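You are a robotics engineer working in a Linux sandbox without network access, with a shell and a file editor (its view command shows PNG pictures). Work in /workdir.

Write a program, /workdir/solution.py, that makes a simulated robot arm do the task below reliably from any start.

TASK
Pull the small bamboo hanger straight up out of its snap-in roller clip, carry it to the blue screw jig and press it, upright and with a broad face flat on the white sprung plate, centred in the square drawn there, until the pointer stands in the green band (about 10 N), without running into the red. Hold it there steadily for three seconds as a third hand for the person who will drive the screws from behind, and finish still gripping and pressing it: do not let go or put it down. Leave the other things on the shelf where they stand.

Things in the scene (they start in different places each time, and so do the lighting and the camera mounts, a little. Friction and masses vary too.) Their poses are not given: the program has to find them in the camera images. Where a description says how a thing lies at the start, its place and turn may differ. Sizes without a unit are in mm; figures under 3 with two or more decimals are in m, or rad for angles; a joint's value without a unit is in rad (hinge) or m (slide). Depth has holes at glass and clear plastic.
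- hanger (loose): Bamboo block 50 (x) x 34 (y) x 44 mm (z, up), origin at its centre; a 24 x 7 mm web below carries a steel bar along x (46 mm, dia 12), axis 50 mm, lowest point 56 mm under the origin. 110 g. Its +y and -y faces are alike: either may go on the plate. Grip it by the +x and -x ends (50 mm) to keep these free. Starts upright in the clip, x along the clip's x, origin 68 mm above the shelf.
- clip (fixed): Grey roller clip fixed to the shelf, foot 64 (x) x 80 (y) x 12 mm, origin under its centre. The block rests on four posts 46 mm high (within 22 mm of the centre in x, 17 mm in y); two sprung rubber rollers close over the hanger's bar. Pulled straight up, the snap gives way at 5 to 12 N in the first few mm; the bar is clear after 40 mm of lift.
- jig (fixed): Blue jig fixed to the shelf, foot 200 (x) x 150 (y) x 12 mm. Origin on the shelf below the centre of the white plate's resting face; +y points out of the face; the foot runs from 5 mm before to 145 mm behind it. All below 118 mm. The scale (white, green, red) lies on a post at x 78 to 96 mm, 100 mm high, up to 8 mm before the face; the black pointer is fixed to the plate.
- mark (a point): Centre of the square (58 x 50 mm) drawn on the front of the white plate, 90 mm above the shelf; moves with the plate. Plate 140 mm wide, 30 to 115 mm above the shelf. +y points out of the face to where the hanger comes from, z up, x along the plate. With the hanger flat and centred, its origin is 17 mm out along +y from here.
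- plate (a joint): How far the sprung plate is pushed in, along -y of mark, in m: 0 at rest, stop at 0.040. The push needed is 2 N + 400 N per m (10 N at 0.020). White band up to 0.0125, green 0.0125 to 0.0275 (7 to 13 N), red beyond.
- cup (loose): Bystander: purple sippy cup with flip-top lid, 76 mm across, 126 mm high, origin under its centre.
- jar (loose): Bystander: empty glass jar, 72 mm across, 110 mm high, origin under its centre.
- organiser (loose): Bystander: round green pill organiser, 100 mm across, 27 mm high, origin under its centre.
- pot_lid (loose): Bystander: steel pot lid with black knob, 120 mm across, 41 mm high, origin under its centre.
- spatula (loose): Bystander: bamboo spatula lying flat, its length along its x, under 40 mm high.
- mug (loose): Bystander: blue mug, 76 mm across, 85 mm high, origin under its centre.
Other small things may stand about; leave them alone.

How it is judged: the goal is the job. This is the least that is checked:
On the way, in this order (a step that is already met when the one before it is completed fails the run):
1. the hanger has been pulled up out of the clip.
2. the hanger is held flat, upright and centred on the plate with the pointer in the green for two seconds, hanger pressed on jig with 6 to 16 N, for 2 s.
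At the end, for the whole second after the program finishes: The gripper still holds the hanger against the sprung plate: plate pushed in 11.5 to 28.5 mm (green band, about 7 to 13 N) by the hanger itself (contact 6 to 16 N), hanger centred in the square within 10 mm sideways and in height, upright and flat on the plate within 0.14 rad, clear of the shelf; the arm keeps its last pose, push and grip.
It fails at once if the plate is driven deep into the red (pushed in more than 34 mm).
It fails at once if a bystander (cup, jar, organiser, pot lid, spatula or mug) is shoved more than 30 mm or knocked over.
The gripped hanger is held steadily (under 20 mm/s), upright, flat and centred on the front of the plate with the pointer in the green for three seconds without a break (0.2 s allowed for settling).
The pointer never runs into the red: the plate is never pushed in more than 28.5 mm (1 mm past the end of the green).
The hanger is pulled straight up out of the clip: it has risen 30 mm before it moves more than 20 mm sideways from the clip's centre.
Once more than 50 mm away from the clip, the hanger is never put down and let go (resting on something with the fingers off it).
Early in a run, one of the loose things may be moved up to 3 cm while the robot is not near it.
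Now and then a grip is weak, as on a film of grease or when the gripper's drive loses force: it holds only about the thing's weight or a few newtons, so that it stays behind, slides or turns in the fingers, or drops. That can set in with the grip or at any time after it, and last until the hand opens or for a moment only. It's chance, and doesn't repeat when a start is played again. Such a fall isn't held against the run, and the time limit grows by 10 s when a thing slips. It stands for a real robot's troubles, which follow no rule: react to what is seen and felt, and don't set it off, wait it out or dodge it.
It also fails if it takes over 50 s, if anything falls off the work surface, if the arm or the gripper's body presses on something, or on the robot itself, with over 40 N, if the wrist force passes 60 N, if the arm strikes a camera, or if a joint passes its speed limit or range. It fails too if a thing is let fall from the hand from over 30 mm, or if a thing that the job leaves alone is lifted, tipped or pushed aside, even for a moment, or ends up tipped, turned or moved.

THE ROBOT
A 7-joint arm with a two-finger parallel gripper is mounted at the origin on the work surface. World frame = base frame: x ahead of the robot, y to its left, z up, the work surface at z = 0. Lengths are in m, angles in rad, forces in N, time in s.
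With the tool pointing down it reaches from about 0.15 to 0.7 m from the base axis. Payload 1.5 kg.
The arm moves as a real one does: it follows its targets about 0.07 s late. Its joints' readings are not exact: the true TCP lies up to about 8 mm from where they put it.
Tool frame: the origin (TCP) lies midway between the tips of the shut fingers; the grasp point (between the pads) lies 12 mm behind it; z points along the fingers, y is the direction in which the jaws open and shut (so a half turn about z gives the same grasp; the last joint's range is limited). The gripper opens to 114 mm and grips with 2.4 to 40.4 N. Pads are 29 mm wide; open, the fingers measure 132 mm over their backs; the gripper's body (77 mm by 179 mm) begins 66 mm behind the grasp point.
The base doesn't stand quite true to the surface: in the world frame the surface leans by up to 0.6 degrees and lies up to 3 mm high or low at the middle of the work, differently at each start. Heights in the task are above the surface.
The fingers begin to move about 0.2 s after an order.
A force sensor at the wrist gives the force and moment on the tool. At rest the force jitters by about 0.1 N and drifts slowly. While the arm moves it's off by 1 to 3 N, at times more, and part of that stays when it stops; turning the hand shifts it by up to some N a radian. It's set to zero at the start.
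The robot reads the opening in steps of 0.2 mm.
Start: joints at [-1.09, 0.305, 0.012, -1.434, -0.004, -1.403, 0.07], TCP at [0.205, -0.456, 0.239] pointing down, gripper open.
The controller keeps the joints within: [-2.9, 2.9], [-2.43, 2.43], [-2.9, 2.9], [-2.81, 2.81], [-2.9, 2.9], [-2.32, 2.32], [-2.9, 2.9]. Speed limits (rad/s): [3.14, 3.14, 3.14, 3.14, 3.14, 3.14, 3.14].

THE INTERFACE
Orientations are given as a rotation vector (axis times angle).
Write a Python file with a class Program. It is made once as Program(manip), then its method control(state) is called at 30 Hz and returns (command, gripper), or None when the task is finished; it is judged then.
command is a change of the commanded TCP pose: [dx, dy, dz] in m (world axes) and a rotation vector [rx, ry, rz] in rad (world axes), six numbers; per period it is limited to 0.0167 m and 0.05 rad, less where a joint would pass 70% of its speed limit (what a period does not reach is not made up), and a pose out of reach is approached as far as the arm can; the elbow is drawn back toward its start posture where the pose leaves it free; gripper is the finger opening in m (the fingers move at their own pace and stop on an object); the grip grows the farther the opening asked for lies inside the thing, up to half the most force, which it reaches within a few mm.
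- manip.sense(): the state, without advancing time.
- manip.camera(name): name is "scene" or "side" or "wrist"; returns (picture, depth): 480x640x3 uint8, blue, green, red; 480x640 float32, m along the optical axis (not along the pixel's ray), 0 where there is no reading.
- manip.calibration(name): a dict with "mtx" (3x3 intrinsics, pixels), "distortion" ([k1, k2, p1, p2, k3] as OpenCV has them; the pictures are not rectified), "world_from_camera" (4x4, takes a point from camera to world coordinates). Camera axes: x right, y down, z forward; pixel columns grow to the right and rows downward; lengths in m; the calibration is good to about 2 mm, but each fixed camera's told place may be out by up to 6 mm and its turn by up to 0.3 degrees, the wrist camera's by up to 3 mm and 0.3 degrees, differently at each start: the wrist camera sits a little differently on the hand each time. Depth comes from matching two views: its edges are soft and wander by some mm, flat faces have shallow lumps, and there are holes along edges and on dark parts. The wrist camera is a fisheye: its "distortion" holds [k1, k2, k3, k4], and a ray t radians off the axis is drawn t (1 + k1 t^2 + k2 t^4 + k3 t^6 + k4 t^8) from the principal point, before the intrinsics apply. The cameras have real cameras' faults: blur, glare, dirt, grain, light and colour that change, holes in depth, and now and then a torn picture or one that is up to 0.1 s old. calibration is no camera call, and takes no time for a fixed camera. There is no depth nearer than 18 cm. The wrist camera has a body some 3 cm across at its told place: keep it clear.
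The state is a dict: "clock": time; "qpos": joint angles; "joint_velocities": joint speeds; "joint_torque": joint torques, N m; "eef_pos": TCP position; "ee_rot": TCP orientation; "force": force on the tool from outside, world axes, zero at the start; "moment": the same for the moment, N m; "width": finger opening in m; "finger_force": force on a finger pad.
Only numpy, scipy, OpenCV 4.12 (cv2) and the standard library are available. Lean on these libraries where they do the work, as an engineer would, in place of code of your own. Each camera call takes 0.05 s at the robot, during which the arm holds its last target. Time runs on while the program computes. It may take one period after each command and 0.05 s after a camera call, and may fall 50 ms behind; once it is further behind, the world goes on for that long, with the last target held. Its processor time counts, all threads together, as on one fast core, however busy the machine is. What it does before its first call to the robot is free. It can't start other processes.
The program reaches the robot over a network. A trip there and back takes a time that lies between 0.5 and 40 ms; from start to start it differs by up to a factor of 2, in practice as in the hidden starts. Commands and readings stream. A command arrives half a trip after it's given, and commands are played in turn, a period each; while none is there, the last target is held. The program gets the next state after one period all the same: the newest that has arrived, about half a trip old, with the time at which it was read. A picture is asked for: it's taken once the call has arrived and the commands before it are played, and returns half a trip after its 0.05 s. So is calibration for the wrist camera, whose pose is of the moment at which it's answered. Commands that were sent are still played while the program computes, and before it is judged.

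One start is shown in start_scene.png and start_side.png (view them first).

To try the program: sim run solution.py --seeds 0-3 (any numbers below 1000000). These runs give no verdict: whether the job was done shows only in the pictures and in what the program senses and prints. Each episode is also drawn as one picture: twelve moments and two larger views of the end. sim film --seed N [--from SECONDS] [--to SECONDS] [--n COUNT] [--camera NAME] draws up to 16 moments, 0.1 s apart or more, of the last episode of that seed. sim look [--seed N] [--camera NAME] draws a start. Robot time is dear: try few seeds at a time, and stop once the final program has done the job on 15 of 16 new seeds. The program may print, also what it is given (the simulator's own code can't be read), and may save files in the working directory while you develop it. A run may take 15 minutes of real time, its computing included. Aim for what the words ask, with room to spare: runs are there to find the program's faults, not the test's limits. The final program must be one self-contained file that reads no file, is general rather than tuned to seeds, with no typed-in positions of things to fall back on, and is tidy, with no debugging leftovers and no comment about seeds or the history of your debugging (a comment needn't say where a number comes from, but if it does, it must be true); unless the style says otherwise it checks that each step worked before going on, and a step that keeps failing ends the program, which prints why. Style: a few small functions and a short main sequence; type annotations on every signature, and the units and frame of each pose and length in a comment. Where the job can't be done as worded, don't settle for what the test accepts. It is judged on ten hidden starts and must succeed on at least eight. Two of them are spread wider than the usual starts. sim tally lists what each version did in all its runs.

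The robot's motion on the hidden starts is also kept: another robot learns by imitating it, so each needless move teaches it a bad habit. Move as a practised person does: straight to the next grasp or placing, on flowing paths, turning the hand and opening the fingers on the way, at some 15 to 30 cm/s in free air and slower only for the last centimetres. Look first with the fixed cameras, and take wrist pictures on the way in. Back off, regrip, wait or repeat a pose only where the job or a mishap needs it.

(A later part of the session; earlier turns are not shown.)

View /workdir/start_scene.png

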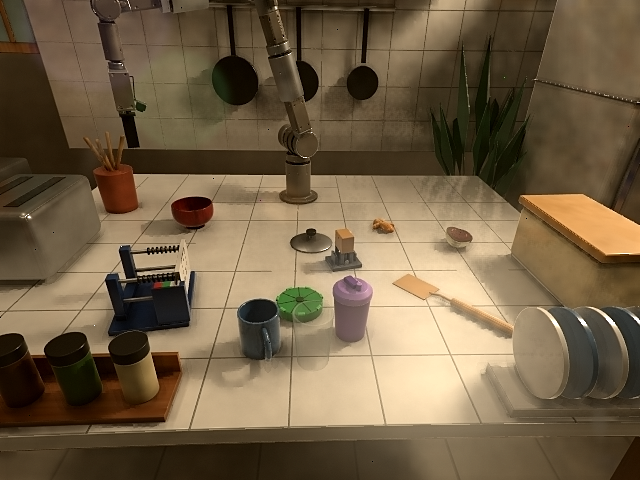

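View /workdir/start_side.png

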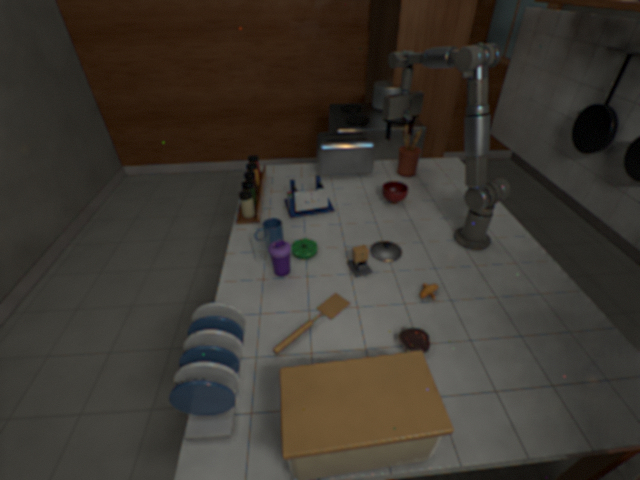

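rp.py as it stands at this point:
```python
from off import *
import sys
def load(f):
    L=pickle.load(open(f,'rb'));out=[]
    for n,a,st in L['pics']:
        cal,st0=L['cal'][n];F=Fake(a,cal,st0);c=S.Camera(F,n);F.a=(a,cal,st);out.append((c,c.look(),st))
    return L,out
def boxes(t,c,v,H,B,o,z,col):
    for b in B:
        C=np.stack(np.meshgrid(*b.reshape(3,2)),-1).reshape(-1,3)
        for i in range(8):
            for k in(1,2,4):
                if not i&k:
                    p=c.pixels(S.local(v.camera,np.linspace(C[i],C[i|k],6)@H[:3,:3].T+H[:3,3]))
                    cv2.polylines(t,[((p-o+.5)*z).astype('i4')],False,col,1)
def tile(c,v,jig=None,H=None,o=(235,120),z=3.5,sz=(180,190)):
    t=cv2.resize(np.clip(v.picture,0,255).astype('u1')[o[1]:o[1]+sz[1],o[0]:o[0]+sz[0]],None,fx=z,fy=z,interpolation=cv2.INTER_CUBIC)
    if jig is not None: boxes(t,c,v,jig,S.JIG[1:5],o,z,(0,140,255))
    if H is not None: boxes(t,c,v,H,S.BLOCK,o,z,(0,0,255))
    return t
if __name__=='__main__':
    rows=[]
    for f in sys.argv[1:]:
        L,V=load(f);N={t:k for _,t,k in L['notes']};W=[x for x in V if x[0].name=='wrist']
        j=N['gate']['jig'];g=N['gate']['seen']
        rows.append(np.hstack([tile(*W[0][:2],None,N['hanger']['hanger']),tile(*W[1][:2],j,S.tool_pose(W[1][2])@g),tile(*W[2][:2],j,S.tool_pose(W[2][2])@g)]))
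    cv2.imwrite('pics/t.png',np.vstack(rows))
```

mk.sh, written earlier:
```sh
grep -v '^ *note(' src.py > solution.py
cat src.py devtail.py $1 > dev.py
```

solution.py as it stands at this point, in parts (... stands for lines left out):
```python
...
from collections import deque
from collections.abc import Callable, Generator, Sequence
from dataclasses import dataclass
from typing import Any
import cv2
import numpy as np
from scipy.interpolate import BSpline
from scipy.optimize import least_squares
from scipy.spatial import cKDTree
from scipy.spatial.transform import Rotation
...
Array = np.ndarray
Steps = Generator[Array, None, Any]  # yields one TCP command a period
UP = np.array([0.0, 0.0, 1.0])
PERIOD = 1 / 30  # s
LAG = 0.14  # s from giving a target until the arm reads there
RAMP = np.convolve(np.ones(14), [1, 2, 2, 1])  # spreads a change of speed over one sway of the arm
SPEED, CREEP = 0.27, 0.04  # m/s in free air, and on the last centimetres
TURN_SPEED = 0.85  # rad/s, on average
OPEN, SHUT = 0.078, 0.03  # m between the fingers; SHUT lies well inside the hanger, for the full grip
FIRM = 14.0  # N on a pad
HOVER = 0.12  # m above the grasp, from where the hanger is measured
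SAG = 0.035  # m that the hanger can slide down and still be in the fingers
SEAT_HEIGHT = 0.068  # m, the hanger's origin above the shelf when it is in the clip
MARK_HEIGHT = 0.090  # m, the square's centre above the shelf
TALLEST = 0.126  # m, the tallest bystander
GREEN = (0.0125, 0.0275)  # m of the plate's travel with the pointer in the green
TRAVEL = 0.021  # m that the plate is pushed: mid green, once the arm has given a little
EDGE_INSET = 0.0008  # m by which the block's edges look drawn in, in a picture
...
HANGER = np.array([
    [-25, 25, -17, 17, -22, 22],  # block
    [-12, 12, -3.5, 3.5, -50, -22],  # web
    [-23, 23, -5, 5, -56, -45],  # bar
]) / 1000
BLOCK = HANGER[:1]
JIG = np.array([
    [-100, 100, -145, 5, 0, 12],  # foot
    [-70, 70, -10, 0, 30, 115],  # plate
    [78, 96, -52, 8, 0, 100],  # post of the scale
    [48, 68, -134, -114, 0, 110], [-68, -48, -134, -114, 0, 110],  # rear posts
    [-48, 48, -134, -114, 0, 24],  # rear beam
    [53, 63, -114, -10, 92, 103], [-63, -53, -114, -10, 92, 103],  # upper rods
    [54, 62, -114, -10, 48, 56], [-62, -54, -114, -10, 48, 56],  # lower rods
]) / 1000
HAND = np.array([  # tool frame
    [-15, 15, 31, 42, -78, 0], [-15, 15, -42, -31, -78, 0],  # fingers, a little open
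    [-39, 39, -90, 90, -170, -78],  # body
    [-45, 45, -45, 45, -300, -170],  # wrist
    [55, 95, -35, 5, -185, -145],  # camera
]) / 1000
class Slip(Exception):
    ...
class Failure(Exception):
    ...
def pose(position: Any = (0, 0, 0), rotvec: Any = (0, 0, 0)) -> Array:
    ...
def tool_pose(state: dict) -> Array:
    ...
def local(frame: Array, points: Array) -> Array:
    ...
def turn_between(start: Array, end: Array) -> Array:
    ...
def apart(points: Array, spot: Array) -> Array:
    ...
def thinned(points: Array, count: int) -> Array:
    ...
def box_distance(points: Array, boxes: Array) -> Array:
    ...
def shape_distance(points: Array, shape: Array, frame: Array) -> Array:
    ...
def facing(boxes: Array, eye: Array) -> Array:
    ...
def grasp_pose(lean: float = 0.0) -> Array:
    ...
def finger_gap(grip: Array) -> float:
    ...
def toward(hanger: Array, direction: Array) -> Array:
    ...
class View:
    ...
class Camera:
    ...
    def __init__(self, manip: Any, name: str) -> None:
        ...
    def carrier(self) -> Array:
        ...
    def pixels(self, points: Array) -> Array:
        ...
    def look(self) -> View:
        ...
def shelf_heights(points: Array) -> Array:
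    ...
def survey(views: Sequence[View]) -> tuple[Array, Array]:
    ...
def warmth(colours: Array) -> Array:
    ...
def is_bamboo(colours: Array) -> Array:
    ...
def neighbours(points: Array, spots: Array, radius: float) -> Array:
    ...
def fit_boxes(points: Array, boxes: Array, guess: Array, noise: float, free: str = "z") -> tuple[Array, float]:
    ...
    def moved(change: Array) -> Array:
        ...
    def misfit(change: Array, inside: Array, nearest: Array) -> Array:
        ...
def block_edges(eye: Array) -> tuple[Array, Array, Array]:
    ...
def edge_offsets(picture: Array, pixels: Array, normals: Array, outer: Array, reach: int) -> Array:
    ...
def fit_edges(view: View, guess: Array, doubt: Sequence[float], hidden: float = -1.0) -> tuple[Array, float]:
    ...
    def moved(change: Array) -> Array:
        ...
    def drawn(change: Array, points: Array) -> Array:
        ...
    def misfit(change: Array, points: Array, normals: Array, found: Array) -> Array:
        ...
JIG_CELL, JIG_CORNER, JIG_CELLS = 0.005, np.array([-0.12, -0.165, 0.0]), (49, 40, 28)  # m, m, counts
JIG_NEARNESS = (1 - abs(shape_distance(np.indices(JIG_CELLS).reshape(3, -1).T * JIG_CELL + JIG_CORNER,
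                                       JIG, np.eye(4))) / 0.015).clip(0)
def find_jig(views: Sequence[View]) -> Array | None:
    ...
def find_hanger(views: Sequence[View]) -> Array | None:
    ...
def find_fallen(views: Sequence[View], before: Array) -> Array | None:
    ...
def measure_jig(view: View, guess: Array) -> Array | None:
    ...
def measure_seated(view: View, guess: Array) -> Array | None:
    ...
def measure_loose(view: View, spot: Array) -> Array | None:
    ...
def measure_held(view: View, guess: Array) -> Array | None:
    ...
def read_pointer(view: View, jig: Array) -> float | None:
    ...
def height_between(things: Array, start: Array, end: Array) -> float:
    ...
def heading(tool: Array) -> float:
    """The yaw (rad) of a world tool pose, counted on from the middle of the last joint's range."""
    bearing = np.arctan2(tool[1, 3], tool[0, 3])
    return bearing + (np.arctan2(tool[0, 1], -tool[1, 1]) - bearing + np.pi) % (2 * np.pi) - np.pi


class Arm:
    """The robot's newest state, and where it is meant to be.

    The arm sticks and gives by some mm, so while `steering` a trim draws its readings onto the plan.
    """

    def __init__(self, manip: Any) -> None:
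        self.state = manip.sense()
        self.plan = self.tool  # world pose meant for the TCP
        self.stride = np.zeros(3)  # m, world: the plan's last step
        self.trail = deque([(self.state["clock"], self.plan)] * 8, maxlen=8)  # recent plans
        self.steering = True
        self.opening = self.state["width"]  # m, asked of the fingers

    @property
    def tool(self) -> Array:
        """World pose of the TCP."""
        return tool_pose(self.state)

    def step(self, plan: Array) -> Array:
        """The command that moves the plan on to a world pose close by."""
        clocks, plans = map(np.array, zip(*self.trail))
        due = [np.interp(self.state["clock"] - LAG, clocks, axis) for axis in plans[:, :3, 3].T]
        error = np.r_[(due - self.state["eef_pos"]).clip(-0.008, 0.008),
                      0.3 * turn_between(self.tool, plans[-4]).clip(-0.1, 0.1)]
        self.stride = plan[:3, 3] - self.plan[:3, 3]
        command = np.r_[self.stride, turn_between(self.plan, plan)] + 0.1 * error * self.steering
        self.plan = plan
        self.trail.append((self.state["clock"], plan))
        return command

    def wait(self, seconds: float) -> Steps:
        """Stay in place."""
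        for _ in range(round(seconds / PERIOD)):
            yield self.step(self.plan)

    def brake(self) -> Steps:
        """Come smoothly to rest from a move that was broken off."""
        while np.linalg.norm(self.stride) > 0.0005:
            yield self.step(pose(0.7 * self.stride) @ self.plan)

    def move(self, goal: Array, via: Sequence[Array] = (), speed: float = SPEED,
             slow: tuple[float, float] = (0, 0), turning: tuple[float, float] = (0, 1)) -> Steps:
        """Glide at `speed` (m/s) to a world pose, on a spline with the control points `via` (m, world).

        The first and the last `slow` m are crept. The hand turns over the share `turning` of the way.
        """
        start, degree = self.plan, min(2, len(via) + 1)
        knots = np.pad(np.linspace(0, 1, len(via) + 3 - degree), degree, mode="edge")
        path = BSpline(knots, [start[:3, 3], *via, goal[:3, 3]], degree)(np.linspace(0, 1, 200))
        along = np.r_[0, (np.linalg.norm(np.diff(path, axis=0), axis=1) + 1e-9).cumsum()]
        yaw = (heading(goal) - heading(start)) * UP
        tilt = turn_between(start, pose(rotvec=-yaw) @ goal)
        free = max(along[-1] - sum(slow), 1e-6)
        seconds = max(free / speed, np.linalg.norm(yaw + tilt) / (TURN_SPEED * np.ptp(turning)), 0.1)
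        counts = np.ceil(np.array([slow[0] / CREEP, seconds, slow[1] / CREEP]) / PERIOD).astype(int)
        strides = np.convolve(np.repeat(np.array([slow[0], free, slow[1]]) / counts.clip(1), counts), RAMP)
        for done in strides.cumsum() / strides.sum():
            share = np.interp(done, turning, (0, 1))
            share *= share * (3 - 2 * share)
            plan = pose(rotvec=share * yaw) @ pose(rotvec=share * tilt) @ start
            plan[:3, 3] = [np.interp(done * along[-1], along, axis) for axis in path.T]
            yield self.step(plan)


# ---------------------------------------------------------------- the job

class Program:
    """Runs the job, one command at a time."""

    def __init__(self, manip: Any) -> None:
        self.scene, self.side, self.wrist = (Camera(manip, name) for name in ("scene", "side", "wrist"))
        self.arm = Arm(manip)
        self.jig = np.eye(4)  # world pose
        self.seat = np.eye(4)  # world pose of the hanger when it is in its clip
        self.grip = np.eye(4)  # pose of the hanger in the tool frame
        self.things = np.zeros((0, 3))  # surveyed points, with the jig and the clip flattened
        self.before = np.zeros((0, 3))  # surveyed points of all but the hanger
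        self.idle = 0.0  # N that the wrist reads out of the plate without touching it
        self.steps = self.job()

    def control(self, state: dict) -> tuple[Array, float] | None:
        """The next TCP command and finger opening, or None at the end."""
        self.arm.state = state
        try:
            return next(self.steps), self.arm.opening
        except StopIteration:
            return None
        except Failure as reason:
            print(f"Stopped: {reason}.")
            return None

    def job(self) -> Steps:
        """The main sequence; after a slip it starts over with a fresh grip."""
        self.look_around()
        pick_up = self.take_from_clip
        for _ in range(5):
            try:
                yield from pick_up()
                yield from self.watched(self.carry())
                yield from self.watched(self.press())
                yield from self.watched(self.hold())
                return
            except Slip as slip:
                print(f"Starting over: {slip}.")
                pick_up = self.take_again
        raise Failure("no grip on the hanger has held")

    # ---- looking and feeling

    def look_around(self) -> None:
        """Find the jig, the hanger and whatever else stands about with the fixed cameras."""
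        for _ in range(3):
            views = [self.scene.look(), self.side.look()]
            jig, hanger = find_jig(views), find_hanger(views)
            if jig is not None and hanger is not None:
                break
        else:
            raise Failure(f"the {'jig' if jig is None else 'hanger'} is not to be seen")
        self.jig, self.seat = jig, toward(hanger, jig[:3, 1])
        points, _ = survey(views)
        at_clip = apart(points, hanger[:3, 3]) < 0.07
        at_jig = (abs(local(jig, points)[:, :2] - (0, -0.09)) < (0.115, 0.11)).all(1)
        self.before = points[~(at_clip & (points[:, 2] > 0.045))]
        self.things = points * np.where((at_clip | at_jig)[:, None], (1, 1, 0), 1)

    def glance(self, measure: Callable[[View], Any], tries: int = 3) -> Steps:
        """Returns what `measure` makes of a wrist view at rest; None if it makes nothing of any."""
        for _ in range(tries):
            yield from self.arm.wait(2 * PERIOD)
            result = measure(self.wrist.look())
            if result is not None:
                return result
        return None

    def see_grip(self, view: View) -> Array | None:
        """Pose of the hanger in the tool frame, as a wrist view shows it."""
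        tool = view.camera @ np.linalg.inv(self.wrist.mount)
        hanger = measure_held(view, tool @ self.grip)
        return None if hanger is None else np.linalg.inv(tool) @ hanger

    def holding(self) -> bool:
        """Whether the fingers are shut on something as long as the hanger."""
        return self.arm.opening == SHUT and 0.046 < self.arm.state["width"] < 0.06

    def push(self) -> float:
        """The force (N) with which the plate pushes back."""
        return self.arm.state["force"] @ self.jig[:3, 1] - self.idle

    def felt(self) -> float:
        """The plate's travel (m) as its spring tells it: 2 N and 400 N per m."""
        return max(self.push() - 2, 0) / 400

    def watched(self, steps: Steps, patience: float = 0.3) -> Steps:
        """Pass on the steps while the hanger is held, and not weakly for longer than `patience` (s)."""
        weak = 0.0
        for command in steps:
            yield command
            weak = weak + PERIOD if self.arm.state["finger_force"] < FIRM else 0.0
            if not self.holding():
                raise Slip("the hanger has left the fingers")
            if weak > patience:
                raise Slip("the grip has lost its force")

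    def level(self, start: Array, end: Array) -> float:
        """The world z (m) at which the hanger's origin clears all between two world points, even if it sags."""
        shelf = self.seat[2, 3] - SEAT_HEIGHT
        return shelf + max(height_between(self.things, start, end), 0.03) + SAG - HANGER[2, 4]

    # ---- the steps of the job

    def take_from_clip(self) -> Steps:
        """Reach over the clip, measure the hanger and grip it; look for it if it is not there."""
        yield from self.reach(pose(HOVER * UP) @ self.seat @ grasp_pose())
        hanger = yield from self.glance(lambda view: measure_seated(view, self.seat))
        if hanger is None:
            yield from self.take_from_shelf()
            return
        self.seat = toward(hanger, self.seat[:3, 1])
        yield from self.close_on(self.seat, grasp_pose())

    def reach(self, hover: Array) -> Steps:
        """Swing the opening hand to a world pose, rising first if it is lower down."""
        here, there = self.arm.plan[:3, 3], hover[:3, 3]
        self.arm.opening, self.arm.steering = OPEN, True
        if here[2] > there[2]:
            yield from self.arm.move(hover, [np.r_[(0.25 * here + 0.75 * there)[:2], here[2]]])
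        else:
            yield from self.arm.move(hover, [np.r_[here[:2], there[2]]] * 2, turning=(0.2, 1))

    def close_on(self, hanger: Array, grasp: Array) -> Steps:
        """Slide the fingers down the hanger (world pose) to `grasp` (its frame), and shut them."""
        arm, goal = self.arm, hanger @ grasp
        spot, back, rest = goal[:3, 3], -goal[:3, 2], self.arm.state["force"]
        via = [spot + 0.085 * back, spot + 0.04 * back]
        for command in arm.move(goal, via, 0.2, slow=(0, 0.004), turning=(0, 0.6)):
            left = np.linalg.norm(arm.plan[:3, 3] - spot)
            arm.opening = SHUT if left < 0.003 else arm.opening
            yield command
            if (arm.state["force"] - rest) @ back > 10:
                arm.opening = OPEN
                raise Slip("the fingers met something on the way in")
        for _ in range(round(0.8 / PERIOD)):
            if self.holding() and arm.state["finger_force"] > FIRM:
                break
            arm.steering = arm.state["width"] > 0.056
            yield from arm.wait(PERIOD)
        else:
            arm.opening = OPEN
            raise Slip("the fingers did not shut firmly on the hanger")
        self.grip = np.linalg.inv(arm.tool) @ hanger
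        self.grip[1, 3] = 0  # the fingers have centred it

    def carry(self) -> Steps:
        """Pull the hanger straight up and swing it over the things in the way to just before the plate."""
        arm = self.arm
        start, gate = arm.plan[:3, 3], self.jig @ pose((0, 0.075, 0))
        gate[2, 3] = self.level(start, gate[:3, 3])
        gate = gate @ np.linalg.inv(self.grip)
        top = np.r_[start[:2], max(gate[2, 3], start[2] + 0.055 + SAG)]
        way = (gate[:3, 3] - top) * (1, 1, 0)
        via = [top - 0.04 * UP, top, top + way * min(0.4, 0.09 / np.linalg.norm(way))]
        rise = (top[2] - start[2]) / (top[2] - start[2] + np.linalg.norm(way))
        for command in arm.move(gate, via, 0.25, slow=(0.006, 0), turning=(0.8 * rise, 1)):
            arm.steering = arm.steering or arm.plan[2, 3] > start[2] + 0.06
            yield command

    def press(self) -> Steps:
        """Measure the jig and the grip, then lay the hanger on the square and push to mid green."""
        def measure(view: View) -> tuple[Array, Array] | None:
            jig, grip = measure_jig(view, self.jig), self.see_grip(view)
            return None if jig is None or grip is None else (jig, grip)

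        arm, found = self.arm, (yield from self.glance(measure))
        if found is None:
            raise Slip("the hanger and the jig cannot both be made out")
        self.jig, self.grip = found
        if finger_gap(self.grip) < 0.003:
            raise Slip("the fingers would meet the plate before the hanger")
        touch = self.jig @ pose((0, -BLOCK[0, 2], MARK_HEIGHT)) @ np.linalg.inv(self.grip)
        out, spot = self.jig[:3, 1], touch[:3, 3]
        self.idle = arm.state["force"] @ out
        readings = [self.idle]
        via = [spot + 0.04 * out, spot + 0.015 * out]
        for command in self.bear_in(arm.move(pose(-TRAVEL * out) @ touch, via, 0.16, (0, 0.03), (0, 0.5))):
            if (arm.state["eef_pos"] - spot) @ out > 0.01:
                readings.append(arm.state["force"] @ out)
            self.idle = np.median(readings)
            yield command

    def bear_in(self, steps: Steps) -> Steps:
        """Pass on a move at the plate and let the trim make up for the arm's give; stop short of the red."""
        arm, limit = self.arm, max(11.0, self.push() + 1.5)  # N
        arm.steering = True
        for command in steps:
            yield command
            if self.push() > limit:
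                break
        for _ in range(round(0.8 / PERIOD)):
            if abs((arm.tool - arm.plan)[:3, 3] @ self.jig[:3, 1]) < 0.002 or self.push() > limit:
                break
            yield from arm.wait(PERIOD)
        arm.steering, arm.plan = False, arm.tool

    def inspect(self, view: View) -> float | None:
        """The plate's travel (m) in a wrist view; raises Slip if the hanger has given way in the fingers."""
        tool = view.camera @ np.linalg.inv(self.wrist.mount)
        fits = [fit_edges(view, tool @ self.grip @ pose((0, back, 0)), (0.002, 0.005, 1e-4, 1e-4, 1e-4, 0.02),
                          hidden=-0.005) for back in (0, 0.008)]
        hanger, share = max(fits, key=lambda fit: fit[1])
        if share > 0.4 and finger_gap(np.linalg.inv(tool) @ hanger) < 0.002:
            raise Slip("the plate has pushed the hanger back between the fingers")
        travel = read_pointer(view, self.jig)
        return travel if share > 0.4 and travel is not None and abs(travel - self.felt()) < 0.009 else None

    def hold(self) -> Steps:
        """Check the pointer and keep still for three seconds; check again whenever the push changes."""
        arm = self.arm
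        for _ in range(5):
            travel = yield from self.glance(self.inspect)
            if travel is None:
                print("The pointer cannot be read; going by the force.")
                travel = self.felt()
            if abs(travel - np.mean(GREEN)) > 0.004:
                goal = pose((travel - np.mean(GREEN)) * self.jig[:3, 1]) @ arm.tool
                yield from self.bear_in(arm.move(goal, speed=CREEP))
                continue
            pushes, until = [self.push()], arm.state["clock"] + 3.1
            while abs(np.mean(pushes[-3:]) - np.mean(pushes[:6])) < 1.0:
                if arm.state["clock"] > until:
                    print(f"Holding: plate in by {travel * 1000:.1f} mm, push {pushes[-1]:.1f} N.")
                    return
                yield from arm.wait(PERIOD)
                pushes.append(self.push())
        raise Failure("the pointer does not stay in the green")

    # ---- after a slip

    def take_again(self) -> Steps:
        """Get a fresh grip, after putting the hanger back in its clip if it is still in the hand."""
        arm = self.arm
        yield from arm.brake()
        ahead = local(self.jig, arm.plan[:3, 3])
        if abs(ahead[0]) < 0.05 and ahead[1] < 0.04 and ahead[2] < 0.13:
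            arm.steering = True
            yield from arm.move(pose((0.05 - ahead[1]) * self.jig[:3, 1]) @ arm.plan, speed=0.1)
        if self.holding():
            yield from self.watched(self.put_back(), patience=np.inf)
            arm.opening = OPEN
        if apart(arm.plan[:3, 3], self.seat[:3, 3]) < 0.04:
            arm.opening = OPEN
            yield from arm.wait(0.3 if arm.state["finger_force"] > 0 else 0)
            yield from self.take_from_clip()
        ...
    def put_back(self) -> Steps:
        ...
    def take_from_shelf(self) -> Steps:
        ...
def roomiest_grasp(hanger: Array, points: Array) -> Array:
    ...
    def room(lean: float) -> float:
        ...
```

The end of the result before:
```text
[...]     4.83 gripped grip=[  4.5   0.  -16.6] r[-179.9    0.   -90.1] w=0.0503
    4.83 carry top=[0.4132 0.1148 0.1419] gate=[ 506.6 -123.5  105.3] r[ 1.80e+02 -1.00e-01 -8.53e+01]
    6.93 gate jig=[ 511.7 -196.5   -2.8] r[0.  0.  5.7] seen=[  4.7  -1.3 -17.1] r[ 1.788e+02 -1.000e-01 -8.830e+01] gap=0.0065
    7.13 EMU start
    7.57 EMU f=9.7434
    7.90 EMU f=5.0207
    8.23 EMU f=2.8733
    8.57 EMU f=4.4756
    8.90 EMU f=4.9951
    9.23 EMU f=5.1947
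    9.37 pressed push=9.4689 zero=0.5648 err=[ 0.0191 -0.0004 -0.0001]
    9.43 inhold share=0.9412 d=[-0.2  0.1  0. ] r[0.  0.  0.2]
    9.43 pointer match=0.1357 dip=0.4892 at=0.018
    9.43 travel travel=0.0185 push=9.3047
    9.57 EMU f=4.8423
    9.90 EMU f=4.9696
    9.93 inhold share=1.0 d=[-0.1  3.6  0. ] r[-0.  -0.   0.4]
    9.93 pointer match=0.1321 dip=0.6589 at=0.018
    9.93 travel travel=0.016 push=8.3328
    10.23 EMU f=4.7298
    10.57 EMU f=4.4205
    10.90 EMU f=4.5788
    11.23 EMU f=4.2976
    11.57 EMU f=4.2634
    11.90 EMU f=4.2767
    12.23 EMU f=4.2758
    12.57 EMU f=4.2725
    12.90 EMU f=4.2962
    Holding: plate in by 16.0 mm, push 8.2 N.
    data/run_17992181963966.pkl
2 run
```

```bash
cd /workdir; cat > o7.py <<'E'
from rp import *
rows=[]
for f in sys.argv[1:]:
    L,V=load(f);N={t:k for _,t,k in L['notes']};g=N['gate']['seen']
    r=[tile(c,v,None,S.tool_pose(st)@g,o=(290,210),z=5,sz=(90,90)) for c,v,st in V[3:7]]
    rows.append(np.hstack(r+[r[0]*0]*(4-len(r))))
cv2.imwrite('pics/t.png',np.vstack(rows))
E
python3 o7.py data/run_17992181996587.pkl data/run_17992181963966.pkl; sim film --seed 16 --from 8 --to 12 --n 4 --camera scene
```

View /workdir/pics/t.png

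```text
picture: /workdir/pics/part_1_16.png
```

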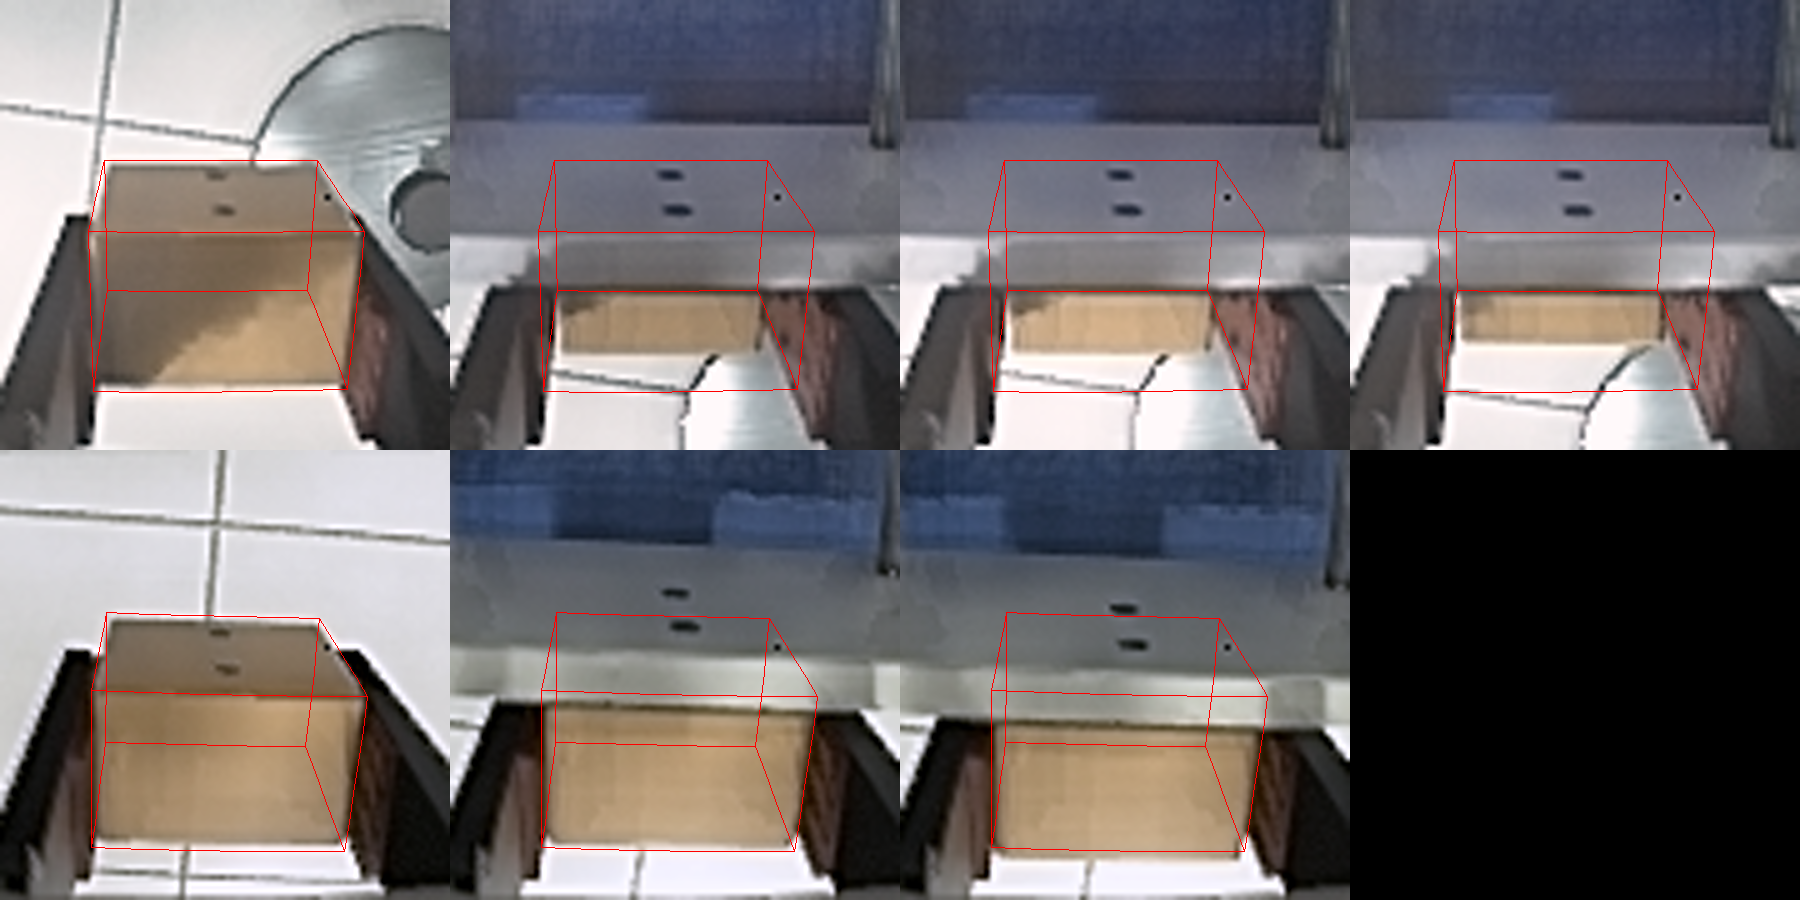

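```bash
cd /workdir; python3 - <<'E'
s=open('src.py').read()
a=s.index("    def inspect");b=s.index("    # ---- after a slip")
s=s[:a]+'''    def inspect(self, view: View) -> float | None:
        """The plate's travel (m) in a wrist view; None if the hanger has given way in the fingers."""
        expected = view.camera @ np.linalg.inv(self.wrist.mount) @ self.grip  # world pose of the hanger
        hanger, share = fit_edges(view, expected, (0.002, 0.005, 1e-4, 1e-4, 1e-4, 0.02), hidden=-0.005)
        note("inhold", share=share, d=np.linalg.inv(expected) @ hanger, geo=-local(self.jig, expected[:3, 3])[1] - BLOCK[0, 2])
        if share < 0.5 or abs(local(expected, hanger[:3, 3])[1]) > 0.003:
            return None
        travel = read_pointer(view, self.jig)
        if travel is None or abs(travel - self.felt()) > 0.009:
            print("The pointer cannot be read; going by the force.")
            return self.felt()
        lost = -BLOCK[0, 2] - local(self.jig, expected[:3, 3])[1] - travel  # m that the plate has not followed
        return travel if lost < 0.0055 else None

    def keep_still(self) -> Steps:
        """Wait for three seconds; returns False as soon as the push changes."""
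        pushes, until = [self.push()], self.arm.state["clock"] + 3.0
        while self.arm.state["clock"] < until:
            yield from self.arm.wait(PERIOD)
            pushes.append(self.push())
            if not -0.8 < np.mean(pushes[-4:]) - np.mean(pushes[:8]) < 1.5:
                return False
        return True

    def hold(self) -> Steps:
        """Keep the pointer in mid green for three seconds, with a look before and after."""
        held = False
        for _ in range(7):
            travel = yield from self.glance(self.inspect)
            if travel is None:
                raise Slip("the hanger has given way in the fingers")
            note("travel", travel=travel, push=self.push())
            error = travel - np.mean(GREEN)
            if abs(error) > (0.0055 if held else 0.004):
                held = False
                yield from self.bear_in(self.arm.move(pose(error * self.jig[:3, 1]) @ self.arm.tool, speed=CREEP))
            elif held:
                print(f"Holding: the plate is in by {travel * 1000:.1f} mm, the push is {self.push():.1f} N.")
                return
            else:
                held = yield from self.keep_still()
        raise Failure("the pointer does not stay in the green")

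'''+s[b:]
open('src.py','w').write(s)
E
sed -i 's/;note(.EMU.,f=real) if abs(real-_F)>.4 else 0//' emu.py
(cat emu.py; echo "_WHEN=(2.2,2.6);_F=1.5;_START=0.") > e1.py; sh mk.sh e1.py; sim run dev.py --seeds 16-18 | grep -v -e drawn -e find_ -e measure_jig -e pointer.m
```

```text
seed 16: ran (47.36 s, 1.77 s of it while the program computed)
  peaks (forces smoothed over 0.04 s; joint_speed as a share of its limit): {'wrist_N': 10.89, 'joint_speed': 0.71}
  printed:
    0.23 coarse jig=[473.4 -79.5   0.6] r[0.  0.  8.7] hanger=[548.2 220.2  66.5] r[ 0.   0.  -4.5]
    4.04 seated share=0.9206 height=0.0905 rough=[542.5 225.1  69.6] r[  0.    0.  168.9]
    4.04 hanger hanger=[541.7 227.2  69.6] r[ -0.    0.  -11.8]
    5.66 gripped grip=[  9.2   0.  -16.8] r[180.   -0.  -89.5] w=0.0503
    5.66 carry top=[0.543  0.233  0.1426] gate=[460.6   3.7 115.5] r[-180.     0.   -80.8]
    7.72 held? share=0.8431 d=[1.6 1.6 0.4] r[-0.1  0.2  1. ]
    7.72 gate jig=[470.4 -78.1   3.4] r[ 0.   0.  10.2] seen=[  7.6  -1.6 -17.2] r[179.9  -0.2 -90.5] gap=0.01
    8.26 EMU start
    9.69 pressed push=4.7859 zero=0.0032 err=[ 0.019  -0.0018 -0.0005]
    9.76 inhold share=0.2941 d=[-2.  -7.2  0. ] r[ 0.  -0.   0.7] geo=0.0195
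    9.90 inhold share=0.4118 d=[-2.5 -7.2  0. ] r[ 0.  -0.   1.5] geo=0.0196
    10.05 inhold share=0.1765 d=[-2.3 -4.   0. ] r[ 0. -0.  5.] geo=0.0196
    Starting over: the hanger has given way in the fingers.
    13.17 held? share=0.2745 d=[-3.6  6.2  1.9] r[16.2 -0.1  0.4]
    13.17 held? share=0.2157 d=[ -2.2  -1.4 -27. ] r[ 3.6  0.1 -2.4]
    13.17 held? share=0.1765 d=[ -2.5   2.1 -12.9] r[-4.3  0.2 -1.6]
    13.17 held? share=0.2353 d=[ -2.    1.5 -25.2] r[-10.6  -0.3  -2.3]
    13.17 held? share=0.1905 d=[ -3.5   3.4 -43.1] r[ -7.9  -0.6 -13.6]
    13.17 held? share=0.3 d=[ -0.9  -1.2 -15. ] r[33.8 -4.2  8.7]
    13.17 held? share=0.1765 d=[ -1.8   2.  -26.6] r[-11.5  -0.8  -3.5]
    13.17 held? share=0.1765 d=[-2.7  2.3 11.9] r[ 8.5  0.6 -6.5]
    13.17 held? share=0.4 d=[-3.  -5.4 -5. ] r[32.4 -0.8  1.4]
    13.17 held? share=0.2353 d=[-3.1 -1.7 -2.4] r[-27.5  -0.3  -1. ]
    13.52 held? share=0.2549 d=[ -2.3   5.  -20.3] r[ 0.7  0.5 -4.4]
    13.52 held? share=0.1765 d=[ -1.7   3.2 -22.2] r[-9.  -0.1 -2.8]
    13.52 held? share=0.2353 d=[ -2.5   6.1 -24.3] r[ 1.7  1.1 -6.2]
    13.52 held? share=0.2353 d=[ -2.    2.  -21.6] r[-11.5  -0.4  -2.5]
    13.52 held? share=0.2381 d=[ -3.5   5.  -44.2] r[ -6.6  -0.7 -14.7]
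    13.52 held? share=0.2353 d=[-2.3 -4.2 -4. ] r[35.3 -2.8  5.7]
    13.52 held? share=0.1765 d=[ -1.9   5.  -32.7] r[-11.6  -2.   -8.7]
    13.52 held? share=0.2353 d=[-3.   2.5  9.7] r[ 6.8  0.5 -7. ]
    13.52 held? share=0.3667 d=[-2.6 -6.7 -2.7] r[31.9 -3.1  5.2]
    13.52 held? share=0.2549 d=[ -1.3   5.8 -22.7] r[-32.8  -1.1  -1.8]
    13.85 held? share=0.1905 d=[-2.8  3.6 -2.5] r[ 8.2  0.7 -9.6]
    13.85 held? share=0.2353 d=[ -2.5   2.6 -25.6] r[ 0.7  0.1 -8.1]
    13.85 held? share=0.2549 d=[ -2.    3.6 -26.4] r[-4.9  0.4 -4.7]
    13.85 held? share=0.2745 d=[ -1.7   4.6 -19.5] r[-12.   -2.3 -11.2]
    13.85 held? share=0.2745 d=[ -6.5   4.5 -45.5] r[ 1.1 -0.   3.1]
    13.85 held? share=0.4333 d=[  0.4  -4.4 -21. ] r[17.1 -3.4 10.8]
    13.85 held? share=0.2381 d=[ -2.3   3.  -35.9] r[-11.1  -2.   -8.5]
    13.85 held? share=0.2549 d=[ 2.8 -3.1 29.1] r[ 5.7 -0.   0.3]
    13.85 held? share=0.3333 d=[-3.3 -8.2 -0.6] r[26.8 -1.2  2.1]
    13.85 held? share=0.1746 d=[ -4.    2.3 -29.9] r[-12.2  -4.6 -12.7]
    13.85 putback grip=[  7.6  -1.6 -17.2] r[179.9  -0.2 -90.5]
    17.32 seated? dz=-0.0348 f=0.3457
    17.36 EMU end
    19.53 fallen spot=[0.4893 0.0116 0.0301]
    20.99 loose edge=0.7778 share=0.7831 all=[[0.57 0.65 0.37 0.43 0.76 0.76 0.78 0.76 0.63 0.63 0.65 0.62 0.68 0.79
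      0.75 0.79]
     [0.44 0.44 0.44 0.44 0.78 0.76 0.78 0.69 0.44 0.44 0.44 0.44 0.52 0.5
      0.5  0.5 ]] hanger=[474.6  14.9  19.9] r[ 89.1   0.9 160. ]
    20.99 lean tipped=1.5551 lean=0.9331 room=0.016
    27.50 gripped grip=[ 8.3  0.  -5.6] r[-1.267e+02 -1.000e-01 -8.990e+01] w=0.0501
    27.50 carry top=[0.4711 0.0054 0.1224] gate=[457.   -3.8 122.4] r[-180.   -53.3  -79.7]
    39.67 held? share=0.902 d=[ 1.9  3.6 -0.7] r[ 1.8 -0.   1.7]
    39.67 gate jig=[468.8 -80.1   1.9] r[0.  0.  9.2] seen=[ 5.6 -1.9 -8. ] r[-124.8    1.3  -90.9] gap=0.0054
    41.74 pressed push=10.6093 zero=0.2582 err=[ 0.0105 -0.0025  0.0158]
    41.81 inhold share=0.9211 d=[ 0.3  0.4 -0. ] r[ 0.  -0.   1.5] geo=0.0193
    41.81 travel travel=0.0255 push=10.8209
    42.62 inhold share=0.8684 d=[ 0.5  0.5 -0. ] r[0. 0. 2.] geo=0.0144
    42.62 travel travel=0.019 push=8.3607
    45.71 inhold share=0.9211 d=[ 0.3  0.5 -0. ] r[ 0. -0.  1.] geo=0.0143
    45.71 travel travel=0.019 push=8.4414
    Holding: the plate is in by 19.0 mm, the push is 8.4 N.
    data/run_17992183600175.pkl
seed 17: ran (48.58 s, 1.41 s of it while the program computed)
  peaks (forces smoothed over 0.04 s; joint_speed as a share of its limit): {'wrist_N': 10.99, 'joint_speed': 0.54}
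  printed:
    0.06 coarse jig=[ 5.137e+02 -2.037e+02 -3.000e-01] r[0.  0.  4.7] hanger=[415.9 103.6  67.4] r[ 0.   0.  -6.5]
    3.23 seated share=0.5882 height=0.0908 rough=[413.  107.4  68.8] r[  0.   0. 173.]
    3.23 hanger hanger=[413.7 108.8  68.8] r[-0.   0.  -6.4]
    4.83 gripped grip=[  4.5   0.  -16.7] r[-1.799e+02  1.000e-01 -9.010e+01] w=0.0503
    4.83 carry top=[0.4144 0.1148 0.1418] gate=[ 507.1 -124.6  105.1] r[ 1.799e+02 -1.000e-01 -8.540e+01]
    6.97 held? share=0.9804 d=[ 1.2 -0.1  0.4] r[-1.4  0.1 -1.4]
    6.97 gate jig=[ 511.9 -196.3   -2.9] r[0.  0.  5.7] seen=[  4.6  -1.2 -17.1] r[ 1.787e+02 -1.000e-01 -8.870e+01] gap=0.0064
    7.43 EMU start
    9.03 pressed push=7.291 zero=0.512 err=[ 0.019  -0.0008 -0.0011]
    9.10 inhold share=0.4706 d=[-1.8  9.1 -0. ] r[ 0.  -0.  -0.4] geo=0.0195
    9.23 inhold share=0.5294 d=[-1.8  9.2 -0. ] r[-0.  -0.  -0.4] geo=0.0195
    9.37 inhold share=0.5882 d=[-1.7  9.1 -0. ] r[ 0.  -0.  -0.5] geo=0.0195
    Starting over: the hanger has given way in the fingers.
    12.50 held? share=0.3137 d=[ 2.  -1.2 12.1] r[  6.7   0.8 -10.2]
    12.50 held? share=0.4118 d=[  1.6  -4.4 -13. ] r[-6.3 -0.1 -4.7]
    12.50 held? share=0.4314 d=[ 2.   3.1 -3.7] r[21.2 -0.3  1.2]
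    12.50 held? share=0.3137 d=[ 2.1 -3.5 -9.5] r[-15.3  -1.5  -6.5]
    12.50 held? share=0.4118 d=[  1.5  -4.  -14.8] r[-7.1 -0.2 -5.3]
    12.50 held? share=0.2941 d=[  2.4   1.1 -11.5] r[16.9  1.6 -6.8]
    12.50 held? share=0.2745 d=[  1.8  -4.1 -11.9] r[-10.   -0.3  -4.4]
    12.50 held? share=0.3725 d=[ 2.1 -7.6 24. ] r[12.   0.   0.7]
    12.50 held? share=0.2745 d=[ 1.8  6.1 -5.9] r[34.8  2.1 -3.5]
    12.50 held? share=0.2381 d=[ 2.5 -3.6 -5.4] r[-22.2  -1.8  -4.8]
    12.82 held? share=0.2941 d=[ 0.7 -1.6  5.1] r[14.5  0.4 -1.8]
    12.82 held? share=0.3333 d=[  1.7  -3.9 -13.8] r[-6.1 -0.1 -4.5]
    12.82 held? share=0.4314 d=[ 1.9  3.3 -4.2] r[19.7 -0.2  0.9]
    12.82 held? share=0.3175 d=[ 1.9 -5.8 -5.5] r[-8.1 -1.  -6.7]
    12.82 held? share=0.451 d=[  1.7  -3.8 -13.7] r[-6.7 -0.2 -5.1]
    12.82 held? share=0.3667 d=[  1.6  -0.5 -11.3] r[21.7  0.3 -0.8]
    12.82 held? share=0.4314 d=[  1.9  -3.3 -15.7] r[-7.2 -1.2 -5.9]
    12.82 held? share=0.3137 d=[ 0.1 -8.9 26.4] r[13.7  1.4 -7.8]
    12.82 held? share=0.2667 d=[ 1.9  3.9 -6.5] r[32.8 -0.4  0.7]
    12.82 held? share=0.3175 d=[ 2.3 -2.2 -8.5] r[-28.3  -1.6  -5.6]
    12.82 putback grip=[ 8.7 -2.8 -3.5] r[172.    0.2 -83.6]
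    16.84 seated? dz=-0.0499 f=1.4159
    16.88 EMU end
    19.08 fallen spot=[ 0.5286 -0.0959  0.0304]
    20.62 loose edge=0.873 share=0.939 all=[[0.65 0.65 0.68 0.68 0.71 0.87 0.75 0.73 0.73 0.71 0.7  0.7  0.84 0.83
      0.75 0.79]
     [0.56 0.56 0.52 0.52 0.93 0.94 0.92 0.93 0.53 0.53 0.52 0.52 0.63 0.65
      0.61 0.64]] hanger=[512.7 -91.6  16.2] r[  89.4    2.4 -172.8]
    20.62 lean tipped=1.5598 lean=0.7799 room=0.02
    27.61 gripped grip=[ 8.3  0.  -5.4] r[-135.4   -0.   -89.8] w=0.0503
    27.61 carry top=[ 0.5141 -0.1036  0.1121] gate=[ 504.2 -119.6  112.1] r[179.8 -44.6 -84. ]
    40.74 held? share=0.8039 d=[2.1 0.1 6. ] r[0.1 0.1 3.5]
    40.74 gate jig=[ 508.8 -197.    -2.2] r[0.  0.  4.9] seen=[12.4 -2.1 -9.7] r[-135.4    2.3  -92.4] gap=0.0088
    42.98 pressed push=10.2494 zero=0.5963 err=[ 0.0129 -0.0028  0.0139]
    43.04 inhold share=0.8947 d=[ 0.   0.3 -0. ] r[ 0.   0.  -0.4] geo=0.0194
    43.04 travel travel=0.0245 push=10.4897
    43.85 inhold share=0.8947 d=[-0.   0.1 -0. ] r[ 0.   0.  -0.2] geo=0.0158
    43.85 travel travel=0.0195 push=8.4563
    46.92 inhold share=0.8421 d=[ 0.1  0.1 -0. ] r[ 0.   0.  -0.1] geo=0.0158
    46.92 travel travel=0.02 push=8.5408
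    Holding: the plate is in by 20.0 mm, the push is 8.5 N.
    data/run_17992183637491.pkl
seed 18: ran (50.47 s, 1.35 s of it while the program computed)
  peaks (forces smoothed over 0.04 s; joint_speed as a share of its limit): {'wrist_N': 10.93, 'joint_speed': 0.7}
  printed:
    0.12 coarse jig=[ 4.492e+02 -2.800e+02  2.000e-01] r[ 0.   0.  10.7] hanger=[455.8 282.8  67.3] r[  0.    0.  -26.4]
    3.98 seated share=0.8889 height=0.0911 rough=[446.6 282.5  68.5] r[  0.    0.  150.6]
    3.98 hanger hanger=[447.1 284.9  68.5] r[ -0.   -0.  -28.5]
    5.60 gripped grip=[  7.1   0.  -17.6] r[ 1.799e+02  1.000e-01 -8.930e+01] w=0.0499
    5.60 carry top=[0.4499 0.2902 0.1415] gate=[ 433.7 -199.3  103.9] r[ 1.799e+02  1.000e-01 -7.860e+01]
    7.83 EMU start
    8.63 held? share=0.8039 d=[ 0.4 -0.2  0.5] r[-2.   0.1 -0.1]
    8.63 gate jig=[ 449.2 -276.8   -1.4] r[ 0.   0.  11.5] seen=[  7.3  -0.4 -18.1] r[177.9   0.  -89.2] gap=0.0088
    10.72 pressed push=9.022 zero=0.1612 err=[ 0.0191 -0.0003 -0.0002]
    10.78 inhold share=0.7647 d=[ 1.8 -1.7 -0. ] r[-0.   0.  -0.3] geo=0.0197
    10.78 travel travel=0.0175 push=9.0694
    11.63 inhold share=0.9412 d=[ 1.7  2.2 -0. ] r[-0.   0.  -0.1] geo=0.0215
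    11.78 inhold share=0.8235 d=[ 1.5  4.3 -0. ] r[-0.   0.   0.2] geo=0.0224
    11.93 inhold share=0.6471 d=[-1.  -3.3 -0. ] r[ 0.  -0.   0.3] geo=0.0227
    Starting over: the hanger has given way in the fingers.
    16.15 held? share=0.2353 d=[-0.3  1.9  3. ] r[12.9  0.1 -0.6]
    16.15 held? share=0.2549 d=[  1.5  -3.6 -20.3] r[-10.9  -0.1  -0.6]
    16.15 held? share=0.3529 d=[-0.   3.1  4.2] r[18.8  0.2 -0.7]
    16.15 held? share=0.2745 d=[-0.2 -8.   2.1] r[-21.8   0.3   1.2]
    16.15 held? share=0.2353 d=[  1.3  -7.7 -14.7] r[-1.1  0.   1.6]
    16.15 held? share=0.2157 d=[  1.2   2.1 -13.6] r[23.3 -0.2  0.6]
    16.15 held? share=0.1961 d=[  2.1  -3.3 -24.7] r[-7.4  0.2  1. ]
    16.15 held? share=0.3725 d=[-2.3  1.9 17.9] r[5.  0.  1.2]
    16.15 held? share=0.3 d=[ 0.2 -5.   2.8] r[16.8 -1.2  2.9]
    16.15 held? share=0.2745 d=[-0.6 -8.6  7.7] r[-31.3   0.6   1.3]
    16.46 held? share=0.1961 d=[-0.2  3.5  0.2] r[14.3 -0.2  2.2]
    16.46 held? share=0.1765 d=[  1.5  -6.2 -14.6] r[-1.2  0.   0.6]
    16.46 held? share=0.2353 d=[ 0.2  3.9 -1.8] r[13.7 -0.2  1.1]
    16.46 held? share=0.2157 d=[ 0.5 -6.8  0.1] r[-18.3   0.4   1.6]
    16.46 held? share=0.1961 d=[  1.3  -7.6 -11.4] r[ 0. -0.  1.]
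    16.46 held? share=0.0 d=[ -0.   0. -20.] r[17.2  0.   0. ]
    16.46 held? share=0.2549 d=[  1.4  -2.5 -14.5] r[-18.9   0.1   0.3]
    16.46 held? share=0.3725 d=[-2.   1.8 19.2] r[6.  0.  2.2]
    16.46 held? share=0.2333 d=[ 0.1 -5.   0.5] r[19.  -0.   0.1]
    16.46 held? share=0.2549 d=[ 0.5 -4.7 -5. ] r[-36.3   0.6   1.1]
    16.83 held? share=0.3137 d=[-1.3  1.6 10.1] r[17.9  0.  -0.2]
    16.83 held? share=0.2353 d=[ 0.4 -8.8 -2.1] r[-5.5 -0.  -0. ]
    16.83 held? share=0.3333 d=[ 0.2  5.5 -1. ] r[17.9 -0.1  0.7]
    16.83 held? share=0.2549 d=[ 0.5 -8.5 -3.5] r[-13.    0.    0.2]
    16.83 held? share=0.2353 d=[  1.8  -3.6 -22.1] r[-11.2  -0.   -0.4]
    16.83 held? share=0.1667 d=[  1.2  -2.1 -13.4] r[22.2 -0.3  1. ]
    16.83 held? share=0.2353 d=[  1.5  -5.2 -17.5] r[-9.8  0.1  0.3]
    16.83 held? share=0.3529 d=[-2.2  2.  17.1] r[ 6.3 -0.1  2.4]
    16.83 held? share=0.2667 d=[  1.1   5.7 -10.2] r[25.9 -0.7  1.5]
    16.83 held? share=0.2549 d=[ 0.4 -6.7 -2.6] r[-40.9   0.3   0.6]
    16.83 putback grip=[  7.3  -0.4 -18.1] r[177.9   0.  -89.2]
    20.28 seated? dz=-0.0344 f=-0.2227
    20.32 EMU end
    22.50 fallen spot=[ 0.4421 -0.1688  0.029 ]
    24.87 loose edge=0.9216 share=0.9318 all=[[0.63 0.63 0.57 0.57 0.92 0.92 0.92 0.92 0.62 0.62 0.6  0.67 0.83 0.85
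      0.85 0.67]
     [0.51 0.51 0.5  0.5  0.93 0.93 0.93 0.93 0.5  0.5  0.52 0.52 0.64 0.63
      0.63 0.64]] hanger=[ 427.6 -163.7   15.8] r[  87.4    1.2 -170.5]
    24.87 lean tipped=1.5256 lean=1.0679 room=0.0134
    32.28 gripped grip=[ 5.2  0.  -5.1] r[-118.8   -0.2  -89.9] w=0.0501
    32.28 carry top=[ 0.4289 -0.1717  0.1146] gate=[ 434.7 -205.3  114.6] r[179.9 -61.2 -78.2]
    43.15 held? share=0.7647 d=[ 1.1  5.  -5.1] r[ 3.4 -0.2  1.3]
    43.15 gate jig=[ 445.4 -279.7   -5.3] r[ 0.   0.  10.8] seen=[-1.7 -1.2 -7. ] r[-115.4    1.   -90.3] gap=0.0038
    44.93 pressed push=11.0491 zero=-0.3614 err=[ 0.0083 -0.0002  0.0177]
    45.00 inhold share=0.7632 d=[0.  0.7 0. ] r[ 0.  -0.   1.5] geo=0.0201
    45.00 travel travel=0.0255 push=11.2278
    45.82 inhold share=0.7368 d=[ 0.   0.7 -0. ] r[ 0.  -0.   1.3] geo=0.0151
    45.82 travel travel=0.021 push=8.783
    48.90 inhold share=0.6842 d=[0.  0.7 0. ] r[ 0.  -0.   0.8] geo=0.014
    The pointer cannot be read; going by the force.
    48.90 travel travel=0.0156 push=8.221
    Holding: the plate is in by 15.6 mm, the push is 8.2 N.
    data/run_17992183646922.pkl
3 run
```

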